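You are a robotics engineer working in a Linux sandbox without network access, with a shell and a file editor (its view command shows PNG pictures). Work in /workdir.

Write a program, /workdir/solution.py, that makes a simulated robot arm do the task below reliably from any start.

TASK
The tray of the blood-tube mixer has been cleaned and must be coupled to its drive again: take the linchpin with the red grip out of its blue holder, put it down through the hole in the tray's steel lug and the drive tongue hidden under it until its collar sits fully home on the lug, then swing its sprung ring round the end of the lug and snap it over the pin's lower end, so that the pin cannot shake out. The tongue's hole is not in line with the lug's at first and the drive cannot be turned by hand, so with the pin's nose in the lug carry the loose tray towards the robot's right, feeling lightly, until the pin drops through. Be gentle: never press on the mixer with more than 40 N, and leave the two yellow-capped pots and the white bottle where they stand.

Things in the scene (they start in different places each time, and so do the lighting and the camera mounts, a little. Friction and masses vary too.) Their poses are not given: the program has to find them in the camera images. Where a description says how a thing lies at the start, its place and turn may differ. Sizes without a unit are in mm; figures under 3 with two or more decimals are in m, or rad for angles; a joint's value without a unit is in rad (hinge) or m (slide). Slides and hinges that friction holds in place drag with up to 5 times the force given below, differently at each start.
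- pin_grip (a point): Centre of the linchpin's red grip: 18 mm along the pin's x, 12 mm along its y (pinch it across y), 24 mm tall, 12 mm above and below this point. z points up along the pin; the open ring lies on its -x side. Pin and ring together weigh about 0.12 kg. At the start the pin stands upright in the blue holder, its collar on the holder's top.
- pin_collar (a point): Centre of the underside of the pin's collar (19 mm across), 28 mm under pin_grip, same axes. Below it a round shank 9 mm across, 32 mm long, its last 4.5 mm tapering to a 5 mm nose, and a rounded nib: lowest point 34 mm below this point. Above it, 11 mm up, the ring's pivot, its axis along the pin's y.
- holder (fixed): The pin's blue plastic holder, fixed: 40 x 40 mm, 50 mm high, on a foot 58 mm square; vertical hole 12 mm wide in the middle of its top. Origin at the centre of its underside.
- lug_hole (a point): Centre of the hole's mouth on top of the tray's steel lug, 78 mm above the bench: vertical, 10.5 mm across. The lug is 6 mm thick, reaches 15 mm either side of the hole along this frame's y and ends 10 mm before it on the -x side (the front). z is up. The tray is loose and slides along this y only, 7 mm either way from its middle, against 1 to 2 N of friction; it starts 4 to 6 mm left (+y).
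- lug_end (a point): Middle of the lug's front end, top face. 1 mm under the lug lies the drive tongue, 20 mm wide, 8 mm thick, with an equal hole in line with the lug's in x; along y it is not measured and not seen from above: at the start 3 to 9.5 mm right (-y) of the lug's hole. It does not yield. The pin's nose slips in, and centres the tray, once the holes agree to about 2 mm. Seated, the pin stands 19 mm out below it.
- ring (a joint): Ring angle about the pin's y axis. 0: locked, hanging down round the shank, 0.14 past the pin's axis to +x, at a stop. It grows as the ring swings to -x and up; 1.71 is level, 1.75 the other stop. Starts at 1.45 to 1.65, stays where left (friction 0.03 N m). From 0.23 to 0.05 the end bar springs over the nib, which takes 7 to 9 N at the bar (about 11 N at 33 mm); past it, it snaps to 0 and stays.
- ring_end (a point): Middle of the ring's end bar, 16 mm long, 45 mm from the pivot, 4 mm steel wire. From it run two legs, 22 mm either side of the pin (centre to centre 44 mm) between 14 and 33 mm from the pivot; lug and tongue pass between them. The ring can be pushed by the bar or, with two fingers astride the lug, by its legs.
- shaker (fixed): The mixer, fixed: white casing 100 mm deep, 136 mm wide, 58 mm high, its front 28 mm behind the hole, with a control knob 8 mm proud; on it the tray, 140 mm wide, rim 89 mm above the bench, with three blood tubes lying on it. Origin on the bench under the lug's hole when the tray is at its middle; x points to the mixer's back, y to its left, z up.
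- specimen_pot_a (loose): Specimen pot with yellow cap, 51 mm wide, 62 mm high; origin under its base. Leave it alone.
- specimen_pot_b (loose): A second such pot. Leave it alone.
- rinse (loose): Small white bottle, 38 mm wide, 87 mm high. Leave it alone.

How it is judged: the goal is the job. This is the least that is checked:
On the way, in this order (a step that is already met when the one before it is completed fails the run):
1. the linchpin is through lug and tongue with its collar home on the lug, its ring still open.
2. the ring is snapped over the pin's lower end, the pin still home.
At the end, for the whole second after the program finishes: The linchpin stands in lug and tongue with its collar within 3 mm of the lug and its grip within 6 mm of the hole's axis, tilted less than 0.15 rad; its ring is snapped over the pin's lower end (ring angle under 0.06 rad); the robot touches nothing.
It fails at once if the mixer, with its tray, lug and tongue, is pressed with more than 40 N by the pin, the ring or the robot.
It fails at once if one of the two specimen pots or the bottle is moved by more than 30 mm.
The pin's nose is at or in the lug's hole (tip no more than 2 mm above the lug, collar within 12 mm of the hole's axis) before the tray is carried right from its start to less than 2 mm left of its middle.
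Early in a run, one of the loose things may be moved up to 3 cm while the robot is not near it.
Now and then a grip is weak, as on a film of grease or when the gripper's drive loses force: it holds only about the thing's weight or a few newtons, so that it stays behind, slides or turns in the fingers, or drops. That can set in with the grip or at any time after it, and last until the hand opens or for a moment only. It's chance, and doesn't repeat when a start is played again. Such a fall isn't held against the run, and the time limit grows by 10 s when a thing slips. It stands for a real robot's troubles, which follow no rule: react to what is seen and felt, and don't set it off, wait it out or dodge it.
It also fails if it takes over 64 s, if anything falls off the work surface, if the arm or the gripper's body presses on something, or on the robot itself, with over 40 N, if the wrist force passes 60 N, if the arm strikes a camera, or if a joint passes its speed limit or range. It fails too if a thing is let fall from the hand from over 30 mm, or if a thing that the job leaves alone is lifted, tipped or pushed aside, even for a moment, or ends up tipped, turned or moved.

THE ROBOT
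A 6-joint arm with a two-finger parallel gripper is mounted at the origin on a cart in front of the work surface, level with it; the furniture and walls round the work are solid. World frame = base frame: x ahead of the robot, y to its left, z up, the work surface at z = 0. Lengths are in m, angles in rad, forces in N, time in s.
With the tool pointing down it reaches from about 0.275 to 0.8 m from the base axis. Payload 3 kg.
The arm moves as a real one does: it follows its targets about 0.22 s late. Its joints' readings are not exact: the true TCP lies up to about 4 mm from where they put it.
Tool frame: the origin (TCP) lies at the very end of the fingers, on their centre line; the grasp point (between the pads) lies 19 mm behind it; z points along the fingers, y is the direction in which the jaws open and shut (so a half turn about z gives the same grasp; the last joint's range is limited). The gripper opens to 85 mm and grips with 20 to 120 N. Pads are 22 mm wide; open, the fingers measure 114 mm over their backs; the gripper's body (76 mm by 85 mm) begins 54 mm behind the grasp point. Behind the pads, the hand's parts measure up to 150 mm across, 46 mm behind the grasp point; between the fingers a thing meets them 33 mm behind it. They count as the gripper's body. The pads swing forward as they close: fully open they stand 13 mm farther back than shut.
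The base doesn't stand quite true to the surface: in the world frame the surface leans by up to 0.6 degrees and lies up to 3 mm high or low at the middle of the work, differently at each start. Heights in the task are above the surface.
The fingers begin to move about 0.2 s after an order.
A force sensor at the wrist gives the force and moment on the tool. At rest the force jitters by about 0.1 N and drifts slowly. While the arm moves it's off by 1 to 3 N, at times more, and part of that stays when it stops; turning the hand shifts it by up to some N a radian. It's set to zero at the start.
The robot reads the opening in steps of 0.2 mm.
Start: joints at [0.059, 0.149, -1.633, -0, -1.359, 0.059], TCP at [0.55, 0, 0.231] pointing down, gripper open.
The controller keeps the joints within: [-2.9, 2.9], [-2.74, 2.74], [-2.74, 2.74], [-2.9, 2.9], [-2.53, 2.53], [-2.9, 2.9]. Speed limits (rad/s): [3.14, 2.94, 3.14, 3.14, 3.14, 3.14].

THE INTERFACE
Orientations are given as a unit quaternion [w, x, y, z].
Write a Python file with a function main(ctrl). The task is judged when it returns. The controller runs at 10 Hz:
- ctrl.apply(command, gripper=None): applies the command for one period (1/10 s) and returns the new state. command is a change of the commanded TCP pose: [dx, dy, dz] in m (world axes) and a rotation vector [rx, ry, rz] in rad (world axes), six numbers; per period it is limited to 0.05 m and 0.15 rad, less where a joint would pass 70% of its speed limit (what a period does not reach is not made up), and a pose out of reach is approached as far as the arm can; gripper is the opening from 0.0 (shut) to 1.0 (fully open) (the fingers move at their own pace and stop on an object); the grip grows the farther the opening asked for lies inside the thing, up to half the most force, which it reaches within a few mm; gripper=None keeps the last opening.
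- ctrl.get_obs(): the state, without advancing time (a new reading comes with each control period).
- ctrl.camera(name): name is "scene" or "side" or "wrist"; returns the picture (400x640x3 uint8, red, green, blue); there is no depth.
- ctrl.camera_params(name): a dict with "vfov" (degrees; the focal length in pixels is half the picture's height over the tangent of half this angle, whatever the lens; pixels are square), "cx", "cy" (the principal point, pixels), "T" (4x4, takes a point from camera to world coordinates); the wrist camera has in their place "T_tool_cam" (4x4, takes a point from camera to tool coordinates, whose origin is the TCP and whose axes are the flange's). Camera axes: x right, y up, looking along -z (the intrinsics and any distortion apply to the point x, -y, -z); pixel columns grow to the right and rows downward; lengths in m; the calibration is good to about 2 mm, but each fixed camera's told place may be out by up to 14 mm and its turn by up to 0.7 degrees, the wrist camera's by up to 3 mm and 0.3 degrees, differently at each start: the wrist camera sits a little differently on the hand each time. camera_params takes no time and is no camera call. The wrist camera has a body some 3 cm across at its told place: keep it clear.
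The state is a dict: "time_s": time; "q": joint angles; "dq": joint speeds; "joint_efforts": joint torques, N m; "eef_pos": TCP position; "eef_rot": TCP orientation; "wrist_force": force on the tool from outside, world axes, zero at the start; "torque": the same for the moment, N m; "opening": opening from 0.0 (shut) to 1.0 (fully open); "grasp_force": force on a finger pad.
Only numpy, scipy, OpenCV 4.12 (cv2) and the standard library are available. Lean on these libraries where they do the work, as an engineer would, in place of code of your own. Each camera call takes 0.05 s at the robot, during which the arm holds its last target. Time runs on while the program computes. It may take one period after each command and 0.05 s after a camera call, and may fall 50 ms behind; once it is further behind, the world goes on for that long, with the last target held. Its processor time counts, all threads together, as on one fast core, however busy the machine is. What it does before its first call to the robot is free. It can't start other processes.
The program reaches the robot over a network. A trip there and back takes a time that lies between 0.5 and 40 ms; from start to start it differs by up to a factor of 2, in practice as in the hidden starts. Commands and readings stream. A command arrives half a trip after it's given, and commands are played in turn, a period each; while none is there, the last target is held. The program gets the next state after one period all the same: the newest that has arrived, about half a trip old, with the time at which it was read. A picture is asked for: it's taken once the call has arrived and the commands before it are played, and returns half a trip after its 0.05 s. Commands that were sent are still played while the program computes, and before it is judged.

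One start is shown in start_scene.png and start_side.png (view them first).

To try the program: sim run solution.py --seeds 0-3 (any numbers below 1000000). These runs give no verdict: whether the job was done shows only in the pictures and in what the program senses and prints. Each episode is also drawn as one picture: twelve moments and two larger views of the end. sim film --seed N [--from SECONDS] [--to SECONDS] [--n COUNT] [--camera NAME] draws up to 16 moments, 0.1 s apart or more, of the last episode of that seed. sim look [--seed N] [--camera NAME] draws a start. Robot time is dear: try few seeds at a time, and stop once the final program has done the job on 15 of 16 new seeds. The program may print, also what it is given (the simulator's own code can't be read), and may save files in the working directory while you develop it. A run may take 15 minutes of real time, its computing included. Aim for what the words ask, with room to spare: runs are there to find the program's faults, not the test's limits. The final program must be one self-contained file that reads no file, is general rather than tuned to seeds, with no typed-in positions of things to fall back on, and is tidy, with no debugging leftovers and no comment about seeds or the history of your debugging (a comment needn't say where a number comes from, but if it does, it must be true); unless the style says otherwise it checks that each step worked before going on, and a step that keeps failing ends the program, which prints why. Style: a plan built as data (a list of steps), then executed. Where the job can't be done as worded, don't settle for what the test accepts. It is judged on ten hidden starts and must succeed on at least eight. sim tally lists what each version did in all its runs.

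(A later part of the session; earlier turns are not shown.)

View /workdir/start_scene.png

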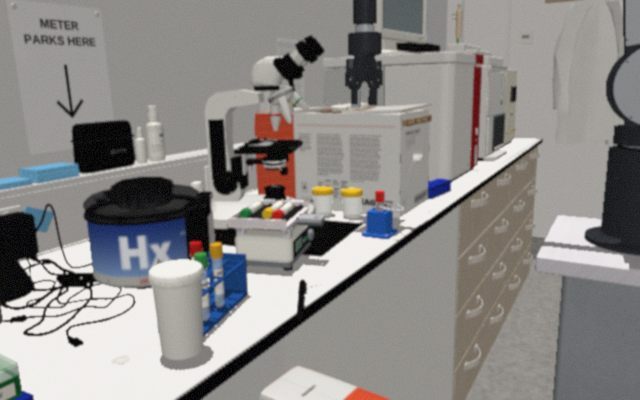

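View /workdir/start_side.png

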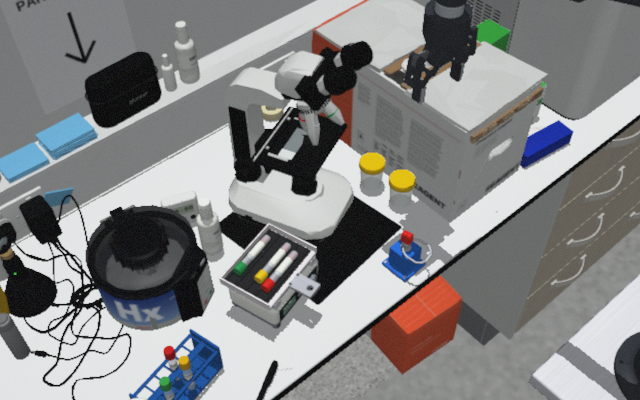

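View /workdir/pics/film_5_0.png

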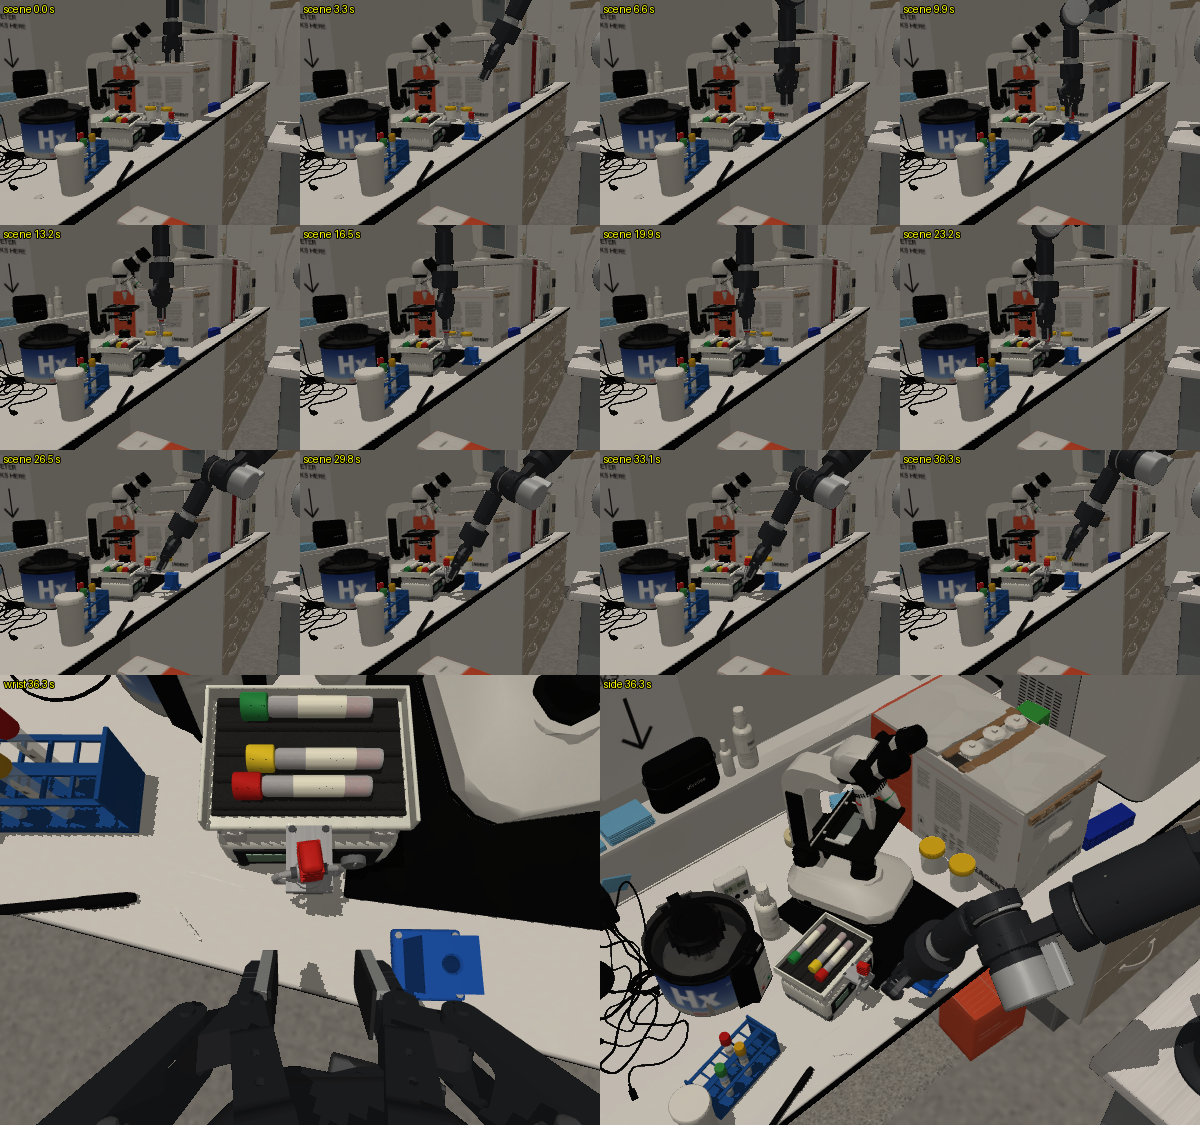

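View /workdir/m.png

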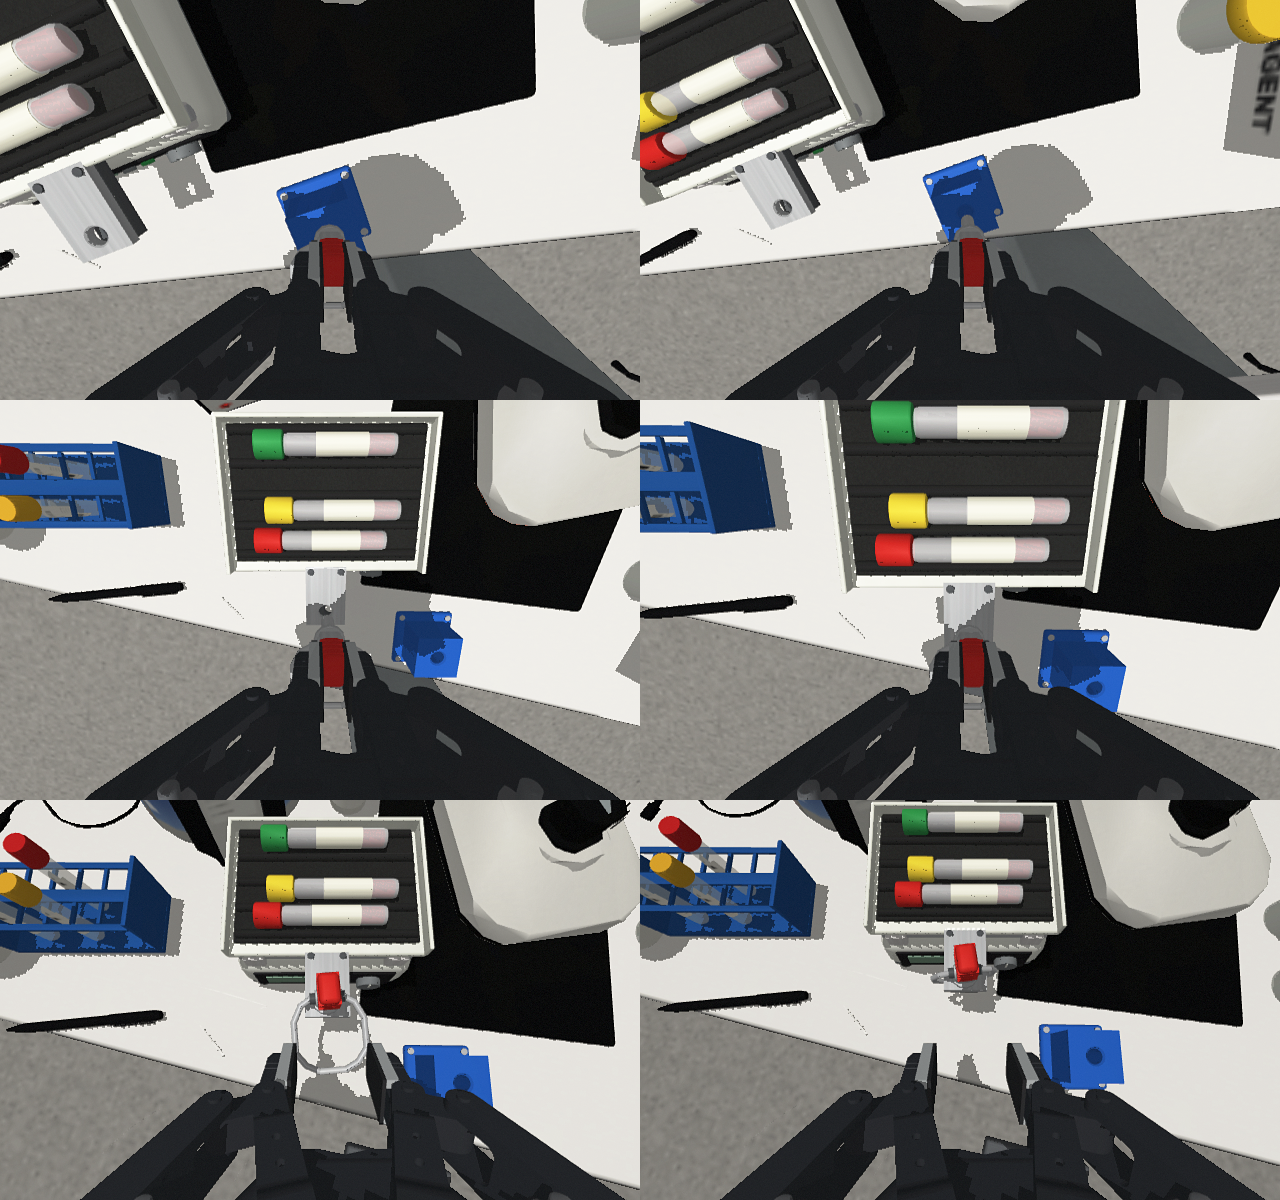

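```bash
cd /workdir; sim film --seed 0 --from 26 --to 34.5 --n 12 --camera wrist; cat > jl.py <<'E'
import sys
exec(open('k2.py').read().split('for P in')[0])
S,L=pickle.load(open(sys.argv[1],'rb')); t0,t1=map(float,sys.argv[2:4])
p=np.array([.55,0,.231]); r=R.from_quat([1,0,0,0]); 
p=np.array([0.5498,0,0.2308]); r=R.from_quat([1,0,-.0005,0])
for cmd,g,o in L:
    p=p+cmd[:3]; r=R.from_rotvec(cmd[3:])*r
    if t0<o['time_s']<t1:
        q=least_squares(lambda q:np.r_[fk(q)[0]-p,(fk(q)[1]*r.inv()).as_rotvec()],o['q']).x
        print('%.1f'%o['time_s'],'cmd',(q*1e3).round(1)[[0,1,2,4]],'err',((q-o['q'])*1e3).round(1),'dp',((p-o['eef_pos'])*1e3).round(1),o['wrist_force'].round(1),o['joint_efforts'][:3].round(1))
E
python3 jl.py d/r219872_51.pkl 14 23.5
```

```text
picture: /workdir/pics/part_0_0.png
14.2 cmd [  728.    315.4 -1604.4 -1221.8] err [ 0.1  1.3  0.3  0.7 -0.2 -0.3] dp [-0.3  0.2 -0.7] [-0.4  0.3 -0.9] [11.6 -7.8 31.3]
14.3 cmd [  728.    315.4 -1604.4 -1221.8] err [-0.1  1.   0.2  0.7 -0.1 -0.3] dp [-0.2  0.1 -0.6] [-0.6 -0.  -1. ] [11.7 -7.8 31.3]
14.4 cmd [  728.1   316.7 -1606.  -1218.9] err [ 0.   2.1 -1.5  0.7  2.7 -0.2] dp [-0.3  0.1 -2. ] [-0.5  0.1 -1. ] [11.7 -7.5 31.2]
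14.5 cmd [  728.2   318.  -1607.6 -1216.1] err [ 0.1  3.1 -3.   0.7  5.6 -0.1] dp [-0.3  0.1 -3.4] [-0.3  0.  -0.9] [11.8 -6.8 29.4]
14.6 cmd [  728.3   319.3 -1609.1 -1213.2] err [ 0.   3.6 -4.6  0.7  8.4  0. ] dp [-0.3  0.1 -4.4] [-0.3 -0.2 -0.9] [11.7 -7.  25.7]
14.7 cmd [  728.3   320.7 -1610.5 -1210.4] err [ 0.1  3.8 -6.   0.7 11.2  0.1] dp [-0.2  0.3 -5.2] [-0.3 -0.1 -1.1] [11.8 -7.3 20.5]
14.8 cmd [  728.4   322.2 -1611.8 -1207.6] err [ 0.1  4.1 -7.3  0.7 11.   0.1] dp [-0.7 -0.2 -5.9] [-0.2  0.2 -0.7] [11.7 -7.4 13.9]
14.9 cmd [  728.4   323.3 -1613.6 -1204.7] err [ 0.   3.8 -9.1  0.7  8.9  0.2] dp [-1.8 -1.3 -6.6] [-0.5 -0.1 -1.5] [11.7 -7.4  6.1]
15.0 cmd [  728.5   323.6 -1616.4 -1201.6] err [-0.   2.8 -9.6  0.7  8.5  0.2] dp [-2.  -1.5 -6.3] [-0.5  0.1 -0.7] [11.7 -7.5  7.6]
15.1 cmd [  728.5   324.  -1619.1 -1198.5] err [-0.1  2.1 -8.2  0.7  8.1  0.2] dp [-1.5 -1.  -5.2] [-0.5  0.2 -0.7] [11.8 -8.3  8.7]
15.2 cmd [  728.5   324.2 -1620.3 -1197.1] err [-0.1  1.6 -5.9  0.7  6.1  0.2] dp [-1.1 -0.7 -3.8] [-0.8  0.4 -1. ] [11.7 -8.1  8.6]
15.3 cmd [  728.5   324.9 -1621.  -1195.7] err [-0.1  1.9 -3.8  0.7  4.6  0.2] dp [-0.7 -0.4 -3. ] [-0.2  0.  -1.1] [11.7 -7.9  8.8]
15.4 cmd [  728.5   325.8 -1621.3 -1194.5] err [-0.1  2.3 -2.4  0.7  3.7  0.2] dp [-0.4 -0.1 -2.6] [-0.2 -0.1 -1.2] [11.7 -7.5  8.7]
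15.5 cmd [  728.5   326.5 -1622.  -1193.1] err [-0.2  2.5 -1.8  0.6  3.4  0.2] dp [-0.3 -0.1 -2.4] [-0.3  0.  -1.1] [11.8 -7.4  8.5]
15.6 cmd [  728.5   327.1 -1622.6 -1191.8] err [-0.1  2.5 -1.7  0.7  3.2  0.2] dp [-0.3 -0.  -2.3] [-0.1 -0.2 -1.1] [11.7 -7.6  8.4]
15.7 cmd [  728.5   327.8 -1623.2 -1190.5] err [-0.1  2.4 -1.6  0.7  3.1  0.2] dp [-0.3  0.  -2.2] [ 0.2  0.1 -1.3] [11.7 -7.7  8.4]
15.8 cmd [  728.5   328.5 -1623.9 -1189.2] err [-0.1  2.4 -1.5  0.7  3.   0.2] dp [-0.3  0.  -2.2] [ 0.   0.1 -1. ] [11.7 -7.7  8.3]
15.9 cmd [  728.5   329.2 -1624.5 -1187.9] err [-0.1  2.4 -1.5  0.7  3.   0.2] dp [-0.3  0.  -2.2] [-0.2  0.4 -1.2] [11.7 -7.7  8.4]
16.0 cmd [  728.5   329.9 -1625.1 -1186.6] err [-0.2  2.4 -1.5  0.7  3.   0.2] dp [-0.3 -0.  -2.2] [-0.2  0.4 -1.2] [11.7 -7.6  8.3]
16.1 cmd [  728.5   330.6 -1625.7 -1185.3] err [-0.1  2.4 -1.4  0.7  3.   0.2] dp [-0.2  0.  -2.2] [-0.1  0.  -1. ] [11.7 -7.7  8.3]
16.2 cmd [  728.5   331.3 -1626.3 -1183.9] err [-0.1  2.4 -1.4  0.7  2.9  0.2] dp [-0.3  0.  -2.2] [-0.3  0.1 -1.1] [11.7 -7.8  8.3]
16.3 cmd [  728.5   332.  -1626.9 -1182.6] err [-0.2  2.4 -1.4  0.7  3.   0.3] dp [-0.2  0.  -2.2] [-0.2 -0.1 -0.9] [11.7 -7.7  8.3]
16.4 cmd [  728.5   332.7 -1627.6 -1181.3] err [-0.1  2.4 -1.4  0.7  3.   0.2] dp [-0.3  0.  -2.2] [-0.4 -0.2 -0.9] [11.7 -7.7  8.3]
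16.5 cmd [  728.5   333.4 -1628.2 -1180. ] err [-0.1  2.4 -1.4  0.7  3.   0.2] dp [-0.3  0.  -2.2] [-0.5  0.1 -0.9] [11.7 -7.7  8.2]
16.6 cmd [  728.5   334.1 -1628.8 -1178.7] err [-0.1  2.5 -1.4  0.7  3.   0.2] dp [-0.3  0.  -2.2] [-0.2  0.3 -1. ] [11.7 -7.8  8.3]
16.7 cmd [  728.5   334.8 -1629.4 -1177.4] err [-0.1  2.5 -1.4  0.7  3.  -0.4] dp [-0.2  0.  -2.2] [-0.3  0.3 -0.9] [11.6 -7.8  8.2]
16.8 cmd [  728.5   335.6 -1630.  -1176.1] err [-0.1  2.5 -1.5  0.7  3.  -0.4] dp [-0.3 -0.  -2.2] [-0.6  0.   1.3] [11.7 -7.6  8.1]
16.9 cmd [  728.5   335.6 -1630.  -1175.9] err [-0.1  2.3 -1.5  0.8  2.4 -0.4] dp [-0.4 -0.1 -2.1] [-1.  -0.7  5.3] [11.7 -4.5  5.9]
17.0 cmd [  728.5   335.5 -1629.9 -1176.2] err [-0.1  1.9 -1.3  0.8  1.6 -0.4] dp [-0.5 -0.2 -1.8] [-1.7 -1.5  8. ] [11.7 -3.6  4.9]
17.1 cmd [  728.5   335.1 -1629.7 -1176.8] err [-0.1  1.4 -1.2  0.7  0.8 -0.4] dp [-0.6 -0.2 -1.5] [-1.7 -1.7  8.7] [11.6 -3.2  4.7]
17.2 cmd [  728.5   335.1 -1629.7 -1176.8] err [-0.1  1.4 -1.1  0.8  0.8 -0.4] dp [-0.6 -0.2 -1.4] [-1.8 -1.7  8.8] [11.7 -4.   4.9]
17.3 cmd [  727.9   334.2 -1629.9 -1177.4] err [-0.7  0.6 -1.4  0.7  0.3 -1. ] dp [-0.5 -0.6 -1.1] [-1.7 -1.6  8.6] [11.6 -4.7  4.9]
17.4 cmd [  727.3   333.4 -1630.2 -1178. ] err [-1.3 -0.3 -1.6  0.8 -0.3 -1.6] dp [-0.4 -1.  -0.7] [-1.8 -1.6  8.6] [10.7 -6.9  4.7]
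17.5 cmd [  726.7   332.6 -1630.4 -1178.5] err [-1.9 -1.1 -1.9  0.7 -0.9 -2.1] dp [-0.3 -1.4 -0.3] [-1.7 -1.7  8.7] [  9.5 -10.1   4.2]
17.6 cmd [  726.1   331.8 -1630.7 -1179.1] err [-2.5 -1.9 -2.2  0.7 -1.5 -2.8] dp [-0.3 -1.8  0. ] [-1.8 -1.6  8.5] [  8.2 -13.6   3.8]
17.7 cmd [  725.5   331.  -1630.9 -1179.7] err [-3.  -2.7 -2.4  0.7 -2.  -3.3] dp [-0.2 -2.2  0.4] [-1.8 -1.7  8.8] [  6.7 -17.3   3.2]
17.8 cmd [  724.9   330.1 -1631.2 -1180.3] err [-3.7 -3.5 -2.7  0.8 -2.6 -3.9] dp [-0.1 -2.6  0.7] [-1.9 -1.7  8.7] [  5.4 -21.    2.6]
17.9 cmd [  724.4   329.3 -1631.4 -1180.8] err [-4.3 -4.3 -2.5  0.8 -3.3 -4.5] dp [ 0.1 -2.9  1.3] [-1.2 -0.5 12.6] [  4.  -24.8   3.3]
18.0 cmd [  723.8   328.3 -1631.4 -1181.9] err [-4.9 -5.3 -2.4  0.8 -4.3 -5.1] dp [ 0.2 -3.3  1.9] [-1.2 -0.4 12.8] [  2.5 -28.6   2.8]
18.1 cmd [  723.1   327.3 -1631.4 -1182.9] err [-5.5 -6.3 -2.3  0.8 -5.4 -5.8] dp [ 0.4 -3.6  2.6] [-1.  -0.2 13.3] [  1.1 -32.9   2.6]
18.2 cmd [  722.5   326.3 -1631.3 -1184. ] err [-6.1 -7.4 -2.3  0.7 -6.5 -5.5] dp [ 0.5 -4.   3.2] [-0.9 -0.2 13.2] [ -0.3 -37.5   2.6]
18.3 cmd [  721.9   325.2 -1631.2 -1185.1] err [-6.7 -8.4 -2.1  0.8 -7.6 -5.6] dp [ 0.6 -4.4  3.9] [-1.  -0.3 13.1] [ -1.7 -42.1   2.6]
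18.4 cmd [  721.3   324.2 -1631.2 -1186.2] err [-7.3 -9.4 -2.1  0.8 -8.7 -5.6] dp [ 0.7 -4.8  4.5] [-1.  -0.5 13.3] [ -3.2 -46.8   2.8]
18.5 cmd [  720.7   323.2 -1631.1 -1187.3] err [ -7.9 -10.4  -2.    0.8  -9.8  -5.6] dp [ 0.8 -5.1  5.1] [-0.8 -0.4 12.5] [ -4.6 -50.    3. ]
18.6 cmd [  720.1   322.2 -1631.  -1188.4] err [ -8.5 -10.6  -1.6   0.7 -10.8  -5.6] dp [ 1.  -5.5  5.5] [-0.7  0.1  7.3] [ -6.2 -49.6   5. ]
18.7 cmd [  719.5   321.5 -1631.3 -1188.8] err [ -9.1 -10.6  -1.1   0.7 -11.3  -5.6] dp [ 1.2 -5.7  5.6] [0.1 0.8 3.2] [ -8.2 -52.2   6. ]
18.8 cmd [  718.9   321.1 -1631.7 -1188.8] err [-9.6 -9.3 -0.8  0.7 -8.4 -4.3] dp [ 2.1 -5.4  5. ] [ 2.   2.3 -1.9] [-14.5 -57.7   7.4]
18.9 cmd [  718.8   321.9 -1632.1 -1187.5] err [-7.2 -4.9 -0.7  0.7 -4.1 -2.9] dp [ 1.7 -3.8  2.4] [ 1.4  2.4 -2. ] [-12.7 -54.    7.2]
19.0 cmd [  718.8   322.7 -1632.6 -1186.2] err [-4.4 -0.9 -0.9  0.7  0.2 -1.9] dp [ 1.2 -2.   0. ] [ 0.1  1.5 -1. ] [-12.4 -51.2   7.3]
19.1 cmd [  718.8   323.4 -1633.2 -1184.9] err [-2.3  1.  -1.   0.7  1.8 -1.2] dp [ 0.6 -0.9 -1.1] [-0.5  1.2 -0.8] [-12.4 -51.9   7.6]
19.2 cmd [  718.8   324.1 -1633.9 -1183.6] err [-1.   1.8 -1.2  0.7  3.1 -0.9] dp [ 0.3 -0.2 -1.7] [-0.1  1.4 -0. ] [-12.4 -51.5   7.5]
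19.3 cmd [  718.8   324.8 -1634.5 -1182.3] err [-0.4  2.5 -1.4  0.7  4.4 -0.6] dp [ 0.2  0.2 -2.2] [-0.1  1.6 -0.2] [-12.4 -48.7   7.2]
19.4 cmd [  718.8   325.6 -1635.1 -1180.9] err [-0.2  3.2 -1.5  0.7  5.7 -0.5] dp [ 0.3  0.5 -2.7] [ 0.2  1.5 -0.4] [-12.4 -44.7   7.1]
19.5 cmd [  718.8   326.3 -1635.7 -1179.6] err [-0.   3.9 -1.6  0.7  7.  -0.5] dp [ 0.4  0.7 -3.1] [0.5 1.7 0. ] [-12.3 -39.4   6.9]
19.6 cmd [  718.8   327.  -1636.3 -1178.3] err [ 0.   4.7 -1.4  0.7  6.4 -0.4] dp [ 0.3  0.6 -3.5] [ 0.3  0.9 -0.5] [-12.3 -32.8   7.3]
19.7 cmd [  718.8   327.7 -1636.9 -1177. ] err [-0.   5.4 -1.1  0.7  5.3 -0.4] dp [ 0.1  0.4 -3.7] [-0.2  1.  -0.8] [-12.1 -24.8   8.1]
19.8 cmd [  718.8   328.4 -1637.5 -1175.7] err [ 0.   6.1 -1.1  0.7  4.7 -0.3] dp [-0.2  0.2 -4.1] [-0.2  0.3 -0.8] [-12.  -15.6   8.2]
19.9 cmd [  718.8   329.1 -1638.1 -1174.4] err [ 0.   6.8 -1.1  0.7  4.1 -0.3] dp [-0.4 -0.  -4.6] [-0.4 -0.2 -1.2] [-12.   -4.9   8.3]
20.0 cmd [  718.8   329.9 -1638.7 -1173. ] err [-0.   6.6 -1.3  0.7  3.7 -0.3] dp [-0.6 -0.2 -4.5] [-0.2 -0.2 -0.7] [-11.8  -5.    8. ]
20.1 cmd [  718.8   330.6 -1639.3 -1171.7] err [ 0.   4.8 -1.3  0.7  3.4 -0.3] dp [-0.4 -0.  -3.5] [-0.1  0.4 -1.4] [-11.7  -7.9   8.3]
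20.2 cmd [  718.8   331.3 -1639.9 -1170.4] err [-0.   3.5 -1.3  0.6  3.1 -0.3] dp [-0.4 -0.  -2.8] [-0.4  0.8 -0.7] [-11.6  -8.1   8. ]
20.3 cmd [  718.8   332.  -1640.4 -1169.1] err [-0.   3.  -1.4  0.7  3.  -0.3] dp [-0.4 -0.  -2.5] [-0.4  0.9 -0.8] [-11.5  -7.7   7.8]
20.4 cmd [  718.8   332.8 -1641.  -1167.8] err [-0.   2.8 -1.5  0.7  2.9 -0.3] dp [-0.4 -0.1 -2.5] [-0.7  1.2  0.3] [-11.4  -7.1   7.4]
20.5 cmd [  718.8   333.5 -1641.6 -1166.5] err [-0.1  2.8 -1.7  0.6  2.7 -0.3] dp [-0.5 -0.2 -2.5] [-1.   2.3  0.9] [-11.4  -6.4   6.8]
20.6 cmd [  718.2   333.2 -1642.2 -1166.2] err [-0.7  1.8 -1.8  0.6  1.6 -0.9] dp [-0.5 -0.6 -2. ] [-1.3  3.5  2.9] [-11.4  -5.8   6.1]
20.7 cmd [  717.6   332.8 -1642.6 -1166.1] err [-1.3  1.  -1.8  0.6  0.7 -1.5] dp [-0.4 -1.  -1.5] [-0.8  3.9 -0.6] [-12.4  -5.4   5.3]
20.8 cmd [  717.6   333.5 -1643.2 -1164.8] err [-1.4  1.3 -1.3  0.5  0.7 -0.8] dp [-0.2 -0.9 -1.4] [-1.6  5.9  0.4] [-13.7  -7.2   6.6]
20.9 cmd [  717.7   334.3 -1643.7 -1163.5] err [-1.3  2.  -1.4  0.5  1.2 -0.4] dp [-0.2 -0.9 -1.8] [-1.5  6.1  0.6] [-14.2  -6.1   5.9]
21.0 cmd [  717.2   334.1 -1644.2 -1163.2] err [-1.8  1.5 -1.4  0.5  0.6 -0.7] dp [-0.1 -1.2 -1.6] [-1.5  6.   0.4] [-14.4  -6.    5.8]
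21.1 cmd [  717.2   334.1 -1644.2 -1163.2] err [-1.8  1.  -0.9  0.5 -0.4 -0.6] dp [-0.1 -1.2 -1.1] [-1.6  6.4  0.7] [-15.   -6.7   5.8]
21.2 cmd [  717.4   336.4 -1645.7 -1159.5] err [-1.5  3.1 -2.   0.5  2.6 -0.2] dp [-0.1 -1.  -2.8] [-1.5  6.6  0.9] [-15.3  -6.1   5.8]
21.3 cmd [  717.6   338.7 -1647.1 -1155.8] err [-1.3  5.  -3.   0.5  5.3  0.1] dp [-0.2 -0.9 -4.3] [-1.5  6.7  1. ] [-15.   -4.7   5.4]
21.4 cmd [  717.9   341.  -1648.5 -1152.1] err [-1.1  5.9 -3.4  0.5  6.6  0.4] dp [-0.3 -0.8 -5.1] [-2.1  6.9  1.2] [-14.6  -5.    5.5]
21.5 cmd [  718.1   343.4 -1649.9 -1148.4] err [-0.8  6.3 -3.5  0.5  7.1  0.6] dp [-0.3 -0.7 -5.4] [-2.1  7.   0.7] [-14.   -5.5   5.6]
21.6 cmd [  718.4   345.7 -1651.2 -1144.7] err [-0.5  6.5 -3.5  0.5  7.3  0.9] dp [-0.4 -0.5 -5.5] [-2.1  7.8  0.5] [-13.4  -5.6   5.5]
21.7 cmd [  718.7   348.1 -1652.5 -1141. ] err [-0.2  6.7 -3.5  0.4  7.5  1.2] dp [-0.5 -0.4 -5.6] [-2.4  8.   0.5] [-12.7  -5.7   5.5]
21.8 cmd [  719.1   350.6 -1653.7 -1137.3] err [ 0.1  6.8 -3.4  0.4  7.5  1.6] dp [-0.6 -0.2 -5.6] [-2.5  8.5  1.4] [-12.1  -5.7   5.4]
21.9 cmd [  719.4   353.  -1654.9 -1133.6] err [ 0.4  6.9 -3.3  0.4  7.6  1.9] dp [-0.7 -0.  -5.6] [-2.8  8.2  1.7] [-11.3  -5.6   5.4]
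22.0 cmd [  719.7   353.9 -1655.1 -1132.6] err [ 0.8  5.3 -2.2  0.4  5.   2.3] dp [-0.8  0.1 -4.2] [-3.7  8.7  1.3] [-10.5  -6.    5.5]
22.1 cmd [  720.1   354.8 -1655.2 -1131.5] err [ 1.2  4.1 -1.3  0.4  3.   2.6] dp [-0.9  0.3 -3.1] [-3.5  8.7  1.7] [-9.7 -6.8  5.7]
22.2 cmd [  720.5   355.7 -1655.4 -1130.5] err [ 1.5  3.5 -0.8  0.4  2.   3. ] dp [-1.   0.5 -2.5] [-4.   8.9  1.1] [-8.8 -6.6  5.5]
22.3 cmd [  720.9   356.7 -1655.5 -1129.4] err [ 1.9  3.3 -0.6  0.4  1.8  3.4] dp [-1.1  0.7 -2.3] [-4.1  8.8  1.5] [-7.9 -6.3  5.6]
22.4 cmd [  721.3   357.6 -1655.6 -1128.4] err [ 2.2  3.2 -0.6  0.4  1.7  3.8] dp [-1.2  0.9 -2.2] [-4.4  9.2  2.7] [-7.  -6.2  5.6]
22.5 cmd [  721.7   358.5 -1655.7 -1127.3] err [ 2.6  3.9 -0.7  0.4  2.4  4.2] dp [-1.3  1.1 -2.7] [-6.1  8.5 11.3] [-6.1 -0.9  5.1]
22.6 cmd [  722.1   358.4 -1655.3 -1127.9] err [ 3.1  3.6 -0.4  0.4  1.6  4.6] dp [-1.5  1.3 -2.4] [-7.4  7.9 17.9] [-5.1  1.6  4.8]
22.7 cmd [  722.6   357.7 -1654.8 -1129.1] err [3.5 2.8 0.1 0.4 0.2 5.1] dp [-1.7  1.5 -1.7] [-8.2  7.7 20.8] [-4.1  3.3  5.1]
22.9 cmd [  722.6   356.6 -1654.1 -1131. ] err [ 3.6  1.7  0.8  0.4 -1.7  4. ] dp [-1.7  1.5 -0.7] [-7.6  8.2 20.6] [-2.7  1.6  6.3]
22.9 cmd [  722.6   356.6 -1654.1 -1131. ] err [ 3.5  1.7  0.8  0.4 -1.7  3.8] dp [-1.7  1.5 -0.7] [-7.7  8.2 20.7] [-2.5 -1.3  7.3]
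23.1 cmd [  722.6   356.6 -1654.1 -1131. ] err [ 3.6  1.2  1.1  0.7 -1.7  3.7] dp [-1.7  1.7 -0.3] [-1.2  1.2  1.2] [-2.4 -6.8  8. ]
23.1 cmd [  722.6   356.6 -1654.1 -1131. ] err [ 3.8  0.4  1.1  0.7 -1.7  2.4] dp [-1.6  1.9  0.2] [-0.4  0.5  0.1] [ 1.3 -8.6  9. ]
23.2 cmd [  722.6   356.6 -1654.1 -1131. ] err [ 3.8  0.4  1.1  0.7 -1.7  1.5] dp [-1.6  1.9  0.2] [-0.4  0.2 -0. ] [ 5.  -8.6 10. ]
23.4 cmd [  722.6   356.6 -1654.1 -1131. ] err [ 3.8  0.4  1.1  0.7 -1.7  0.8] dp [-1.6  1.9  0.2] [-0.2  0.2 -0.1] [ 8.9 -9.5 11. ]
23.4 cmd [  722.6   353.7 -1652.2 -1135.6] err [ 3.8 -2.4  3.   0.7 -6.4  0.4] dp [-1.6  1.9  2.7] [-0.4  0.1 -0. ] [ 12.6 -11.1  12.2]
```

View /workdir/pics/part_0_0.png

```bash
cd /workdir; python3 jl.py d/r219872_51.pkl 24.5 34.5 | cut -c1-4,42-
```

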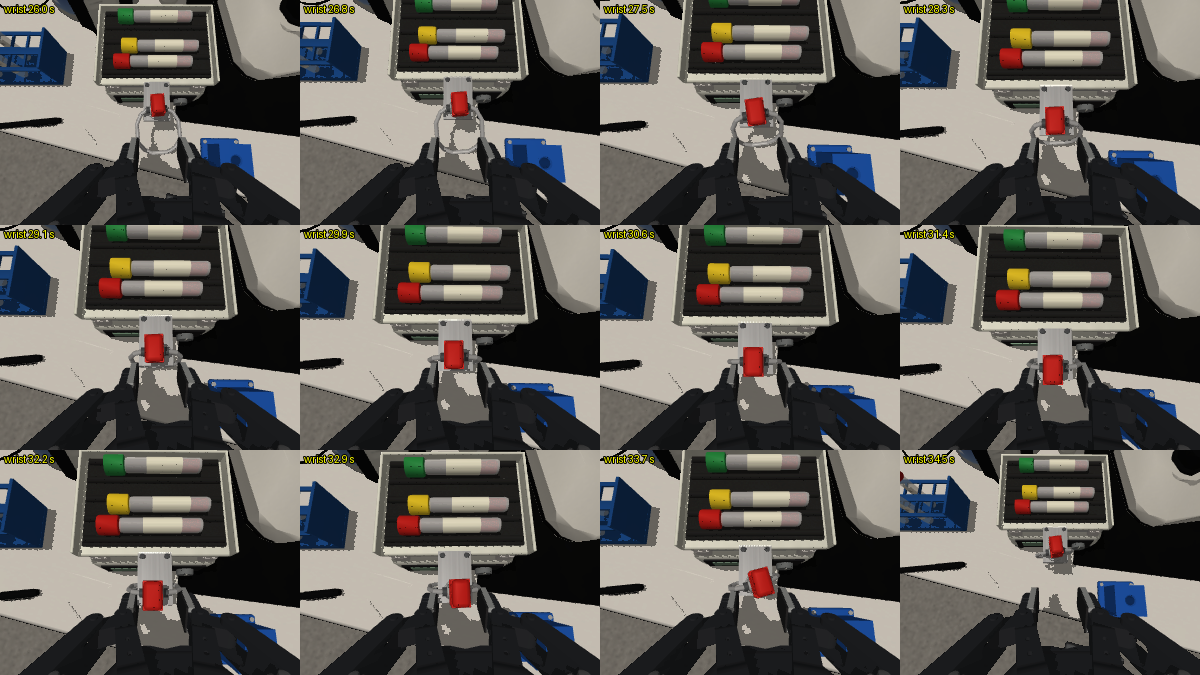

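```text
24.6] err [  48.7  -77.6 -139.7 -194.2  127.   202.3] dp [-10.6  -1.3  -2.2] [-0.1 -0.1  0.5] [ 13.2 -42.7   8.3]
24.6] err [  31.   -47.1  -90.3 -136.9   80.6  142. ] dp [-7.4 -0.4 -2.2] [-1.1  0.3  0.1] [ 11.3 -35.9  11.6]
24.8] err [ 15.1 -22.  -46.1 -72.   42.   74.7] dp [-4.  0. -2.] [-1.1 -0.3 -0.5] [ 10.1 -31.9  13.7]
24.9] err [  6.   -8.3 -21.6 -33.3  20.7  34.3] dp [-2.  -0.2 -2.1] [-0.2 -0.1 -0.4] [ 10.2 -32.7  12. ]
24.9] err [  2.2  -2.7 -10.7 -14.5  10.   14.4] dp [-1.2 -0.6 -2.1] [-0.2  0.2 -0.1] [ 10.9 -36.1   8.8]
25.1] err [ 0.9 -1.1 -5.6 -5.9  4.7  5.5] dp [-0.9 -0.6 -1.5] [-0.  -0.  -0.2] [ 11.5 -38.9   7.6]
25.2] err [ 0.3 -0.2 -1.8 -0.6  1.4  0.4] dp [-0.5 -0.2 -0.8] [-0.  -0.2 -0. ] [ 11.8 -39.7   7. ]
25.3] err [ 0.2  0.2 -1.   0.3  0.8 -0.4] dp [-0.4 -0.1 -0.7] [-0.3  0.2 -0.1] [ 11.8 -39.5   6.9]
25.4] err [ 0.   2.1 -1.3 -1.1  2.7  1.4] dp [-0.4 -0.  -1.6] [-0.1  0.2  0.1] [ 11.8 -39.2   6.7]
25.5] err [-0.4  6.9 -3.1 -5.5  8.1  6.6] dp [-0.3 -0.1 -4.3] [-0.2  0.1  0.1] [ 11.8 -34.7   6.4]
25.6] err [ -0.8  13.9  -5.3 -11.   14.5  12.9] dp [-0.5 -0.4 -8.2] [-0.2 -0.1  0.1] [ 11.3 -18.3   6.2]
25.7] err [ -1.3  21.7  -6.8 -15.3  19.3  18. ] dp [ -0.8  -1.  -12.4] [-0.7  0.2  0.7] [10.3 11.6  6.2]
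25.8] err [ -1.9  24.6  -7.3 -17.   20.7  20. ] dp [ -0.9  -1.4 -14. ] [ 0.  -0.1  0.8] [ 8.7 13.1  5.7]
25.9] err [ -2.2  20.3  -6.1 -15.4  18.4  18.1] dp [ -0.4  -1.2 -11.4] [-0.2 -0.1  0.3] [6.7 6.3 6.5]
26.0] err [ -2.3  12.9  -3.8 -10.3  12.5  12.3] dp [ 0.1 -0.9 -7.1] [-0.2 -0.3  0.3] [4.5 2.7 6.8]
26.1] err [-2.4  6.5 -1.7 -4.6  6.4  6. ] dp [ 0.5 -0.8 -3.5] [ 0.  -0.2 -0.4] [2.2 1.3 6.8]
26.2] err [-2.6  7.5 -2.6 -6.8  8.4  8.4] dp [ 0.5 -0.9 -4.2] [-0.4 -0.1 -0.1] [0.  2.5 6.5]
26.3] err [-3.2 10.5 -3.2 -9.5 11.2 10.9] dp [ 0.6 -1.1 -5.7] [-0.2 -0.2  0.2] [-2.5  6.3  5.7]
26.4] err [ -4.1  12.8  -2.7 -10.7  12.6  11.8] dp [ 1.1 -1.1 -6.4] [-0.4 -0.7  0.3] [-6.   6.7  6. ]
26.5] err [ -5.3  14.2  -1.5 -11.   13.7  11.7] dp [ 1.8 -1.  -6.5] [-2.1 -1.   2.2] [-10.4   6.4   6.3]
26.6] err [ -6.9  15.3  -0.2 -10.9  14.2  11. ] dp [ 2.6 -1.1 -6.4] [-3.2 -0.8  3. ] [-14.5   6.8   6.2]
26.7] err [ -6.8  16.2   1.2 -10.6  13.3  10. ] dp [ 2.8 -0.9 -6.3] [-4.4 -0.6  2.9] [-13.6   6.6   6.1]
26.8] err [ -6.7  16.8   2.7 -10.3  12.3   8.9] dp [ 3.2 -0.6 -5.9] [-6.4  1.4  2.5] [-14.9   6.3   7.2]
26.9] err [-7.  17.4  4.9 -9.4 11.5  7.4] dp [ 3.8 -0.  -5.3] [-5.3  1.7  2.7] [-15.    6.3   9.7]
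27.0] err [-7.4 17.9  7.6 -8.2 10.9  5.8] dp [ 4.6  0.7 -4.3] [-4.5  1.3  3.5] [-14.9   6.4  13.9]
27.1] err [-7.5 18.2 10.9 -6.8 10.4  4. ] dp [ 5.6  2.  -3. ] [-3.4  1.7  3.9] [-14.6   6.8  22.3]
27.2] err [-7.3 18.3 14.1 -5.5 10.1  2.2] dp [ 6.5  3.4 -1.6] [-3.6  1.7  3.4] [-14.3   6.5  29.2]
27.3] err [-7.4 18.  13.8 -4.6  9.4  0.5] dp [ 6.4  3.  -1.8] [-5.8  2.5  1.5] [-15.4   5.4  27.8]
27.4] err [-7.8 17.7 13.9 -3.3  8.4 -1.4] dp [ 6.4  2.5 -1.8] [-6.2  2.5  2.4] [-15.8   5.   27.5]
27.5] err [-5.9 11.7 11.4 -0.9  4.4 -2.7] dp [ 5.1  2.  -0.3] [-6.5  3.3  1.9] [-16.2   3.4  28.1]
27.6] err [-4.3  6.9  9.2  0.7  1.5 -3.8] dp [4.  1.6 0.9] [-7.3  4.   1.7] [-16.1   0.5  27.5]
27.7] err [-3.5  4.5  8.1  1.4  0.1 -4.9] dp [3.5 1.4 1.5] [-7.5  4.2  0.9] [-16.6   1.2  27.7]
27.8] err [-3.3  3.6  7.7  2.  -0.7 -6.1] dp [3.3 1.2 1.7] [-8.1  5.1  0.7] [-17.2   1.8  27.9]
27.9] err [-3.2  3.2  7.5  2.5 -1.  -7.3] dp [3.2 1.2 1.7] [-6.9  4.   0.9] [-16.9   2.2  27.7]
28.0] err [-3.   3.1  7.2  3.  -1.  -7.5] dp [2.9 1.1 1.6] [-5.8  4.1  1.5] [-16.    2.6  27.2]
28.1] err [-2.7  3.1  7.2  3.5 -0.8 -7.6] dp [2.8 1.3 1.6] [-6.6  4.   1.2] [-16.1   2.5  27.9]
28.2] err [-2.8  3.   7.4  4.1 -0.6 -7.6] dp [2.8 1.4 1.6] [-7.2  4.1  0.4] [-16.6   2.2  28.1]
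28.3] err [-2.9  2.9  7.5  4.6 -0.4 -7.5] dp [2.8 1.5 1.7] [-7.3  4.6  0.2] [-16.8   1.9  28.3]
28.4] err [-2.9  2.9  7.6  5.1 -0.3 -7.6] dp [2.9 1.6 1.8] [-7.4  4.   0. ] [-16.6   1.7  28.7]
28.5] err [-3.   2.9  7.7  5.6 -0.1 -7.6] dp [2.8 1.7 1.8] [-7.5  4.3 -0.3] [-16.9   1.5  28.7]
28.6] err [-3.   2.8  7.8  6.2  0.1 -7.6] dp [2.8 1.8 1.8] [-7.2  4.2 -0.5] [-16.7   1.4  29. ]
28.7] err [-3.   2.8  7.8  6.7  0.3 -7.6] dp [2.8 1.8 1.8] [-7.5  4.7 -0.7] [-16.9   1.3  28.9]
28.8] err [-2.9  2.8  7.9  7.3  0.4 -7.6] dp [2.8 1.9 1.8] [-7.5  3.9 -1. ] [-16.7   1.   29.2]
28.9] err [-2.9  2.7  8.1  7.8 -0.3 -7.6] dp [2.7 1.8 1.8] [-7.4  3.4 -1.2] [-16.3   0.7  29.8]
29.0] err [-2.9  2.6  8.2  8.3 -0.3 -7.6] dp [2.7 1.9 1.9] [-7.7  3.8 -1.5] [-16.7   0.5  30. ]
29.1] err [-2.8  2.6  8.3  8.8 -0.1 -7.6] dp [2.7 2.  1.9] [-7.4  3.2 -1.6] [-16.4   0.3  30.1]
29.2] err [-2.8  2.6  8.4  9.4  0.  -7.7] dp [2.6 2.1 1.9] [-7.4  2.6 -2.1] [-16.2   0.2  30.3]
29.3] err [-2.8  2.6  8.5 10.   0.2 -7.7] dp [2.6 2.2 1.9] [-7.6  3.3 -2.1] [-16.4  -0.   30.5]
29.4] err [-2.7  2.5  8.5 10.5  0.3 -7.7] dp [2.6 2.3 2. ] [-7.6  2.8 -2.1] [-16.2  -0.1  30.6]
29.5] err [-2.6  2.6  8.6 11.   0.5 -7.7] dp [2.5 2.4 1.9] [-7.5  3.  -2.6] [-16.   -0.2  30.7]
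29.6] err [-2.6  2.5  8.7 11.6  0.7 -7.7] dp [2.4 2.5 2. ] [-7.5  2.3 -2.9] [-15.7  -0.3  30.9]
29.7] err [-2.5  2.5  8.6 10.5  0.8 -7.7] dp [2.6 2.6 2.1] [-7.3  2.6 -2.4] [-15.8  -0.3  30.7]
29.8] err [-2.6  2.5  8.7 10.5  1.  -7.7] dp [2.6 2.6 2.1] [-8.2  2.9 -2.7] [-16.1  -0.6  31. ]
29.9] err [-2.8  2.4  9.  10.2  1.1 -7.7] dp [2.9 2.7 2.3] [-10.1   2.7  -2.3] [-16.9  -0.8  32. ]
30.0] err [-3.1  2.4  9.4  9.9  1.3 -7.7] dp [3.2 2.8 2.6] [-12.1   2.1  -2. ] [-17.5  -1.   32.8]
30.1] err [-3.3  2.4  9.7  9.7  1.4 -7.7] dp [3.4 2.9 2.8] [-13.9   2.   -1.9] [-18.1  -1.2  33.5]
30.2] err [-3.6  2.3 10.1  9.5  1.6 -7.7] dp [3.7 3.  3.1] [-14.9   2.   -2.6] [-18.5  -1.6  34.3]
30.3] err [-3.8  2.2 10.4  9.2  1.7 -7.6] dp [4.  3.1 3.3] [-15.9   2.1  -2.9] [-19.1  -2.   35. ]
30.4] err [-4.   2.1 10.7  9.1  1.8 -7.6] dp [4.2 3.2 3.5] [-16.3   1.8  -3.6] [-19.3  -2.5  35.6]
30.5] err [-4.1  2.  10.9  8.9  2.  -7.6] dp [4.4 3.3 3.8] [-16.2   2.3  -4.2] [-19.4  -3.   35.9]
30.6] err [-4.1  1.9 10.9  9.   2.  -7.6] dp [4.4 3.3 3.8] [-14.3   3.1  -5.9] [-19.2  -3.4  35.8]
30.7] err [-2.7  2.2  9.2  9.7  1.1 -7.9] dp [3.  2.8 2.6] [-6.1 -0.8 -1.3] [-13.   -0.2  29.7]
30.8] err [-2.4  2.4  9.2 10.2  1.2 -7.7] dp [2.8 3.  2.4] [-10.1   1.1  -0.8] [-16.3  -0.7  32.3]
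30.9] err [-2.6  2.4  9.4 10.8  1.3 -7.7] dp [2.9 3.  2.5] [-10.5   0.9  -1.3] [-16.4  -1.   32.5]
31.0] err [-2.8  2.4  9.6 10.5  1.4 -7.8] dp [3.1 3.  2.6] [-12.6  -0.    0.1] [-16.9  -0.8  32.9]
31.1] err [-3.   2.5  9.9  9.7  1.6 -7.8] dp [3.4 3.1 2.8] [-15.8  -0.8   1.1] [-17.6  -0.7  33.9]
31.2] err [-3.4  2.5 10.3  9.5  1.7 -7.7] dp [3.7 3.2 3.1] [-18.2  -1.2   2. ] [-18.3  -0.6  34.9]
31.3] err [-3.7  2.6 10.7  9.2  1.9 -7.7] dp [4.1 3.3 3.3] [-21.3  -2.2   3.2] [-19.   -0.6  35.9]
31.4] err [-2.6  0.1  8.3  7.7  1.8 -5.4] dp [3.3 3.1 3.6] [-24.3  -3.3   4.2] [-19.6  -1.   36.7]
31.5] err [-1.7 -1.9  6.3  6.6  1.8 -3.7] dp [2.6 2.9 3.8] [-25.   -3.6   5.1] [-19.5  -1.9  36.5]
31.6] err [-1.  -3.2  4.8  6.   1.7 -2.6] dp [2.  2.7 3.8] [-24.9  -3.6   5.1] [-18.3  -4.8  34.8]
31.7] err [-0.3 -4.4  3.3  5.5  1.5 -1.4] dp [1.4 2.6 3.8] [-24.8  -3.5   5.2] [-16.8  -9.7  32. ]
31.8] err [ 0.4 -5.6  1.9  4.9  1.5 -0.2] dp [0.8 2.4 3.8] [-25.   -3.6   5.1] [-15.2 -15.1  28.9]
31.9] err [ 1.1 -6.9  0.4  4.3  1.3  1. ] dp [0.3 2.3 3.8] [-25.   -3.5   5. ] [-13.5 -20.7  25.5]
32.0] err [ 1.8 -8.1 -1.1  3.7  1.2  2.2] dp [-0.3  2.1  3.8] [-24.9  -3.6   5.1] [-11.9 -26.4  22. ]
32.1] err [ 2.5 -9.4 -2.5  3.2  1.1  1.8] dp [-0.9  2.   3.8] [-25.7  -3.4   5. ] [-10.2 -32.   18.6]
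32.2] err [  3.2 -10.6  -4.    2.6   1.    1.9] dp [-1.5  1.8  3.8] [-26.2  -3.3   4.7] [ -8.5 -37.8  15.1]
32.3] err [  4.1 -11.9  -5.4   2.2   0.8   2. ] dp [-2.1  1.7  3.8] [-19.2  -4.5   2.9] [ -6.8 -43.6  11.6]
32.4] err [  4.8 -13.   -6.6   1.7   0.5   1.8] dp [-2.6  1.6  3.9] [-16.  -2.   6.] [ -5.1 -48.9   9.7]
32.5] err [  5.5 -13.3  -7.3   1.1   0.3   1.7] dp [-3.1  1.6  3.7] [-6.8  1.7 -3.1] [ -3.4 -46.7   8.8]
32.6] err [  6.3 -13.5  -7.9   0.6   0.1   1.5] dp [-3.5  1.7  3.5] [ 0.7  3.7 -7.5] [  0.2 -53.6   6.2]
32.7] err [  7.1 -11.1  -6.7   0.1  -0.5   1.7] dp [-3.6  2.   2.8] [ 1.4  4.2 -9.4] [  6.6 -51.9   7.4]
32.8] err [ 7.8 -7.2 -5.2 -0.5 -0.8  1.8] dp [-3.8  2.3  1.4] [-0.7  1.2 -4.3] [ 13.9 -46.4   7.4]
32.9] err [ 7.2 -4.1 -4.7 -0.8 -0.8  1.7] dp [-3.8  1.7 -0.1] [-0.4 -1.9 -1.3] [ 13.3 -43.2   6.4]
33.0] err [ 5.6 -2.7 -4.   0.5 -0.9  1.6] dp [-3.4  1.  -0.7] [ 0.7 -3.8 -1. ] [ 14.1 -44.1   7. ]
33.1] err [ 4.5 -2.5 -3.4  0.3 -0.9  1.6] dp [-2.7  0.7 -0.5] [ 2.  -5.6 -1.7] [ 15.1 -45.2   8. ]
33.2] err [ 4.2 -2.5 -3.   0.3 -1.   1.6] dp [-2.5  0.7 -0.3] [ 2.4 -6.3 -1.5] [ 15.8 -45.7   8.1]
33.3] err [ 4.2 -2.5 -3.1  0.4 -1.2  1.6] dp [-2.5  0.6 -0.3] [ 2.6 -6.5 -1.7] [ 16.2 -45.7   8. ]
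33.4] err [ 4.3 -2.6 -3.   0.4 -1.3  1.6] dp [-2.5  0.6 -0.3] [ 2.9 -6.7 -1.5] [ 16.4 -45.7   8. ]
33.5] err [ 4.4 -2.6 -3.   0.4 -1.4  1.5] dp [-2.6  0.6 -0.3] [ 3.  -6.9 -1.9] [ 16.6 -45.7   8.1]
33.6] err [ 6.8 -7.2 -7.   0.1 -3.1  3.7] dp [-4.3  0.2  0.2] [ 3.7 -7.  -2.3] [ 17.1 -46.7   7.8]
33.7] err [ 13.8 -20.6 -18.8  -1.5  -7.5  10.4] dp [-9.5 -1.2  1.4] [ 4.3 -7.8 -2.7] [ 18.6 -50.7   6.8]
33.8] err [ 21.4 -34.2 -30.3  -2.7 -12.3  17. ] dp [-14.6  -2.3   2.7] [ 7.5 -9.7 -3.5] [ 21.3 -55.7   6.1]
33.9] err [ 23.9 -38.3 -33.6  -2.4 -14.7  19.2] dp [-16.3  -2.9   2.9] [0.  1.1 0.9] [ 16.4 -53.5   4.6]
34.0] err [ 16.9 -28.4 -25.9  -2.  -15.6  14.2] dp [-12.3  -4.6   1.2] [-0.3 -0.1  0.9] [ 12.3 -45.2   4.3]
34.1] err [ 17.  -48.4 -16.6  26.5 -38.  -16.9] dp [-11.1  -4.1  12.4] [-0.5 -0.4 -0. ] [ 11.9 -43.8   7.1]
34.2] err [  27.6 -101.   -11.8   72.   -88.7  -59.1] dp [-16.7  -4.9  34.2] [-0.1 -0.4 -0.9] [ 14.1 -66.8   7.5]
34.3] err [  27.1 -103.    -6.7   73.2  -92.2  -59.6] dp [-16.4  -4.   36.5] [ 0.1  0.3 -1.5] [ 15.  -71.7   7.1]
34.4] err [ 15.3 -58.6  -3.3  44.8 -53.9 -36.5] dp [-10.4  -2.6  20.2] [-1.2  0.2 -0.1] [ 11.9 -38.4   6.8]
```

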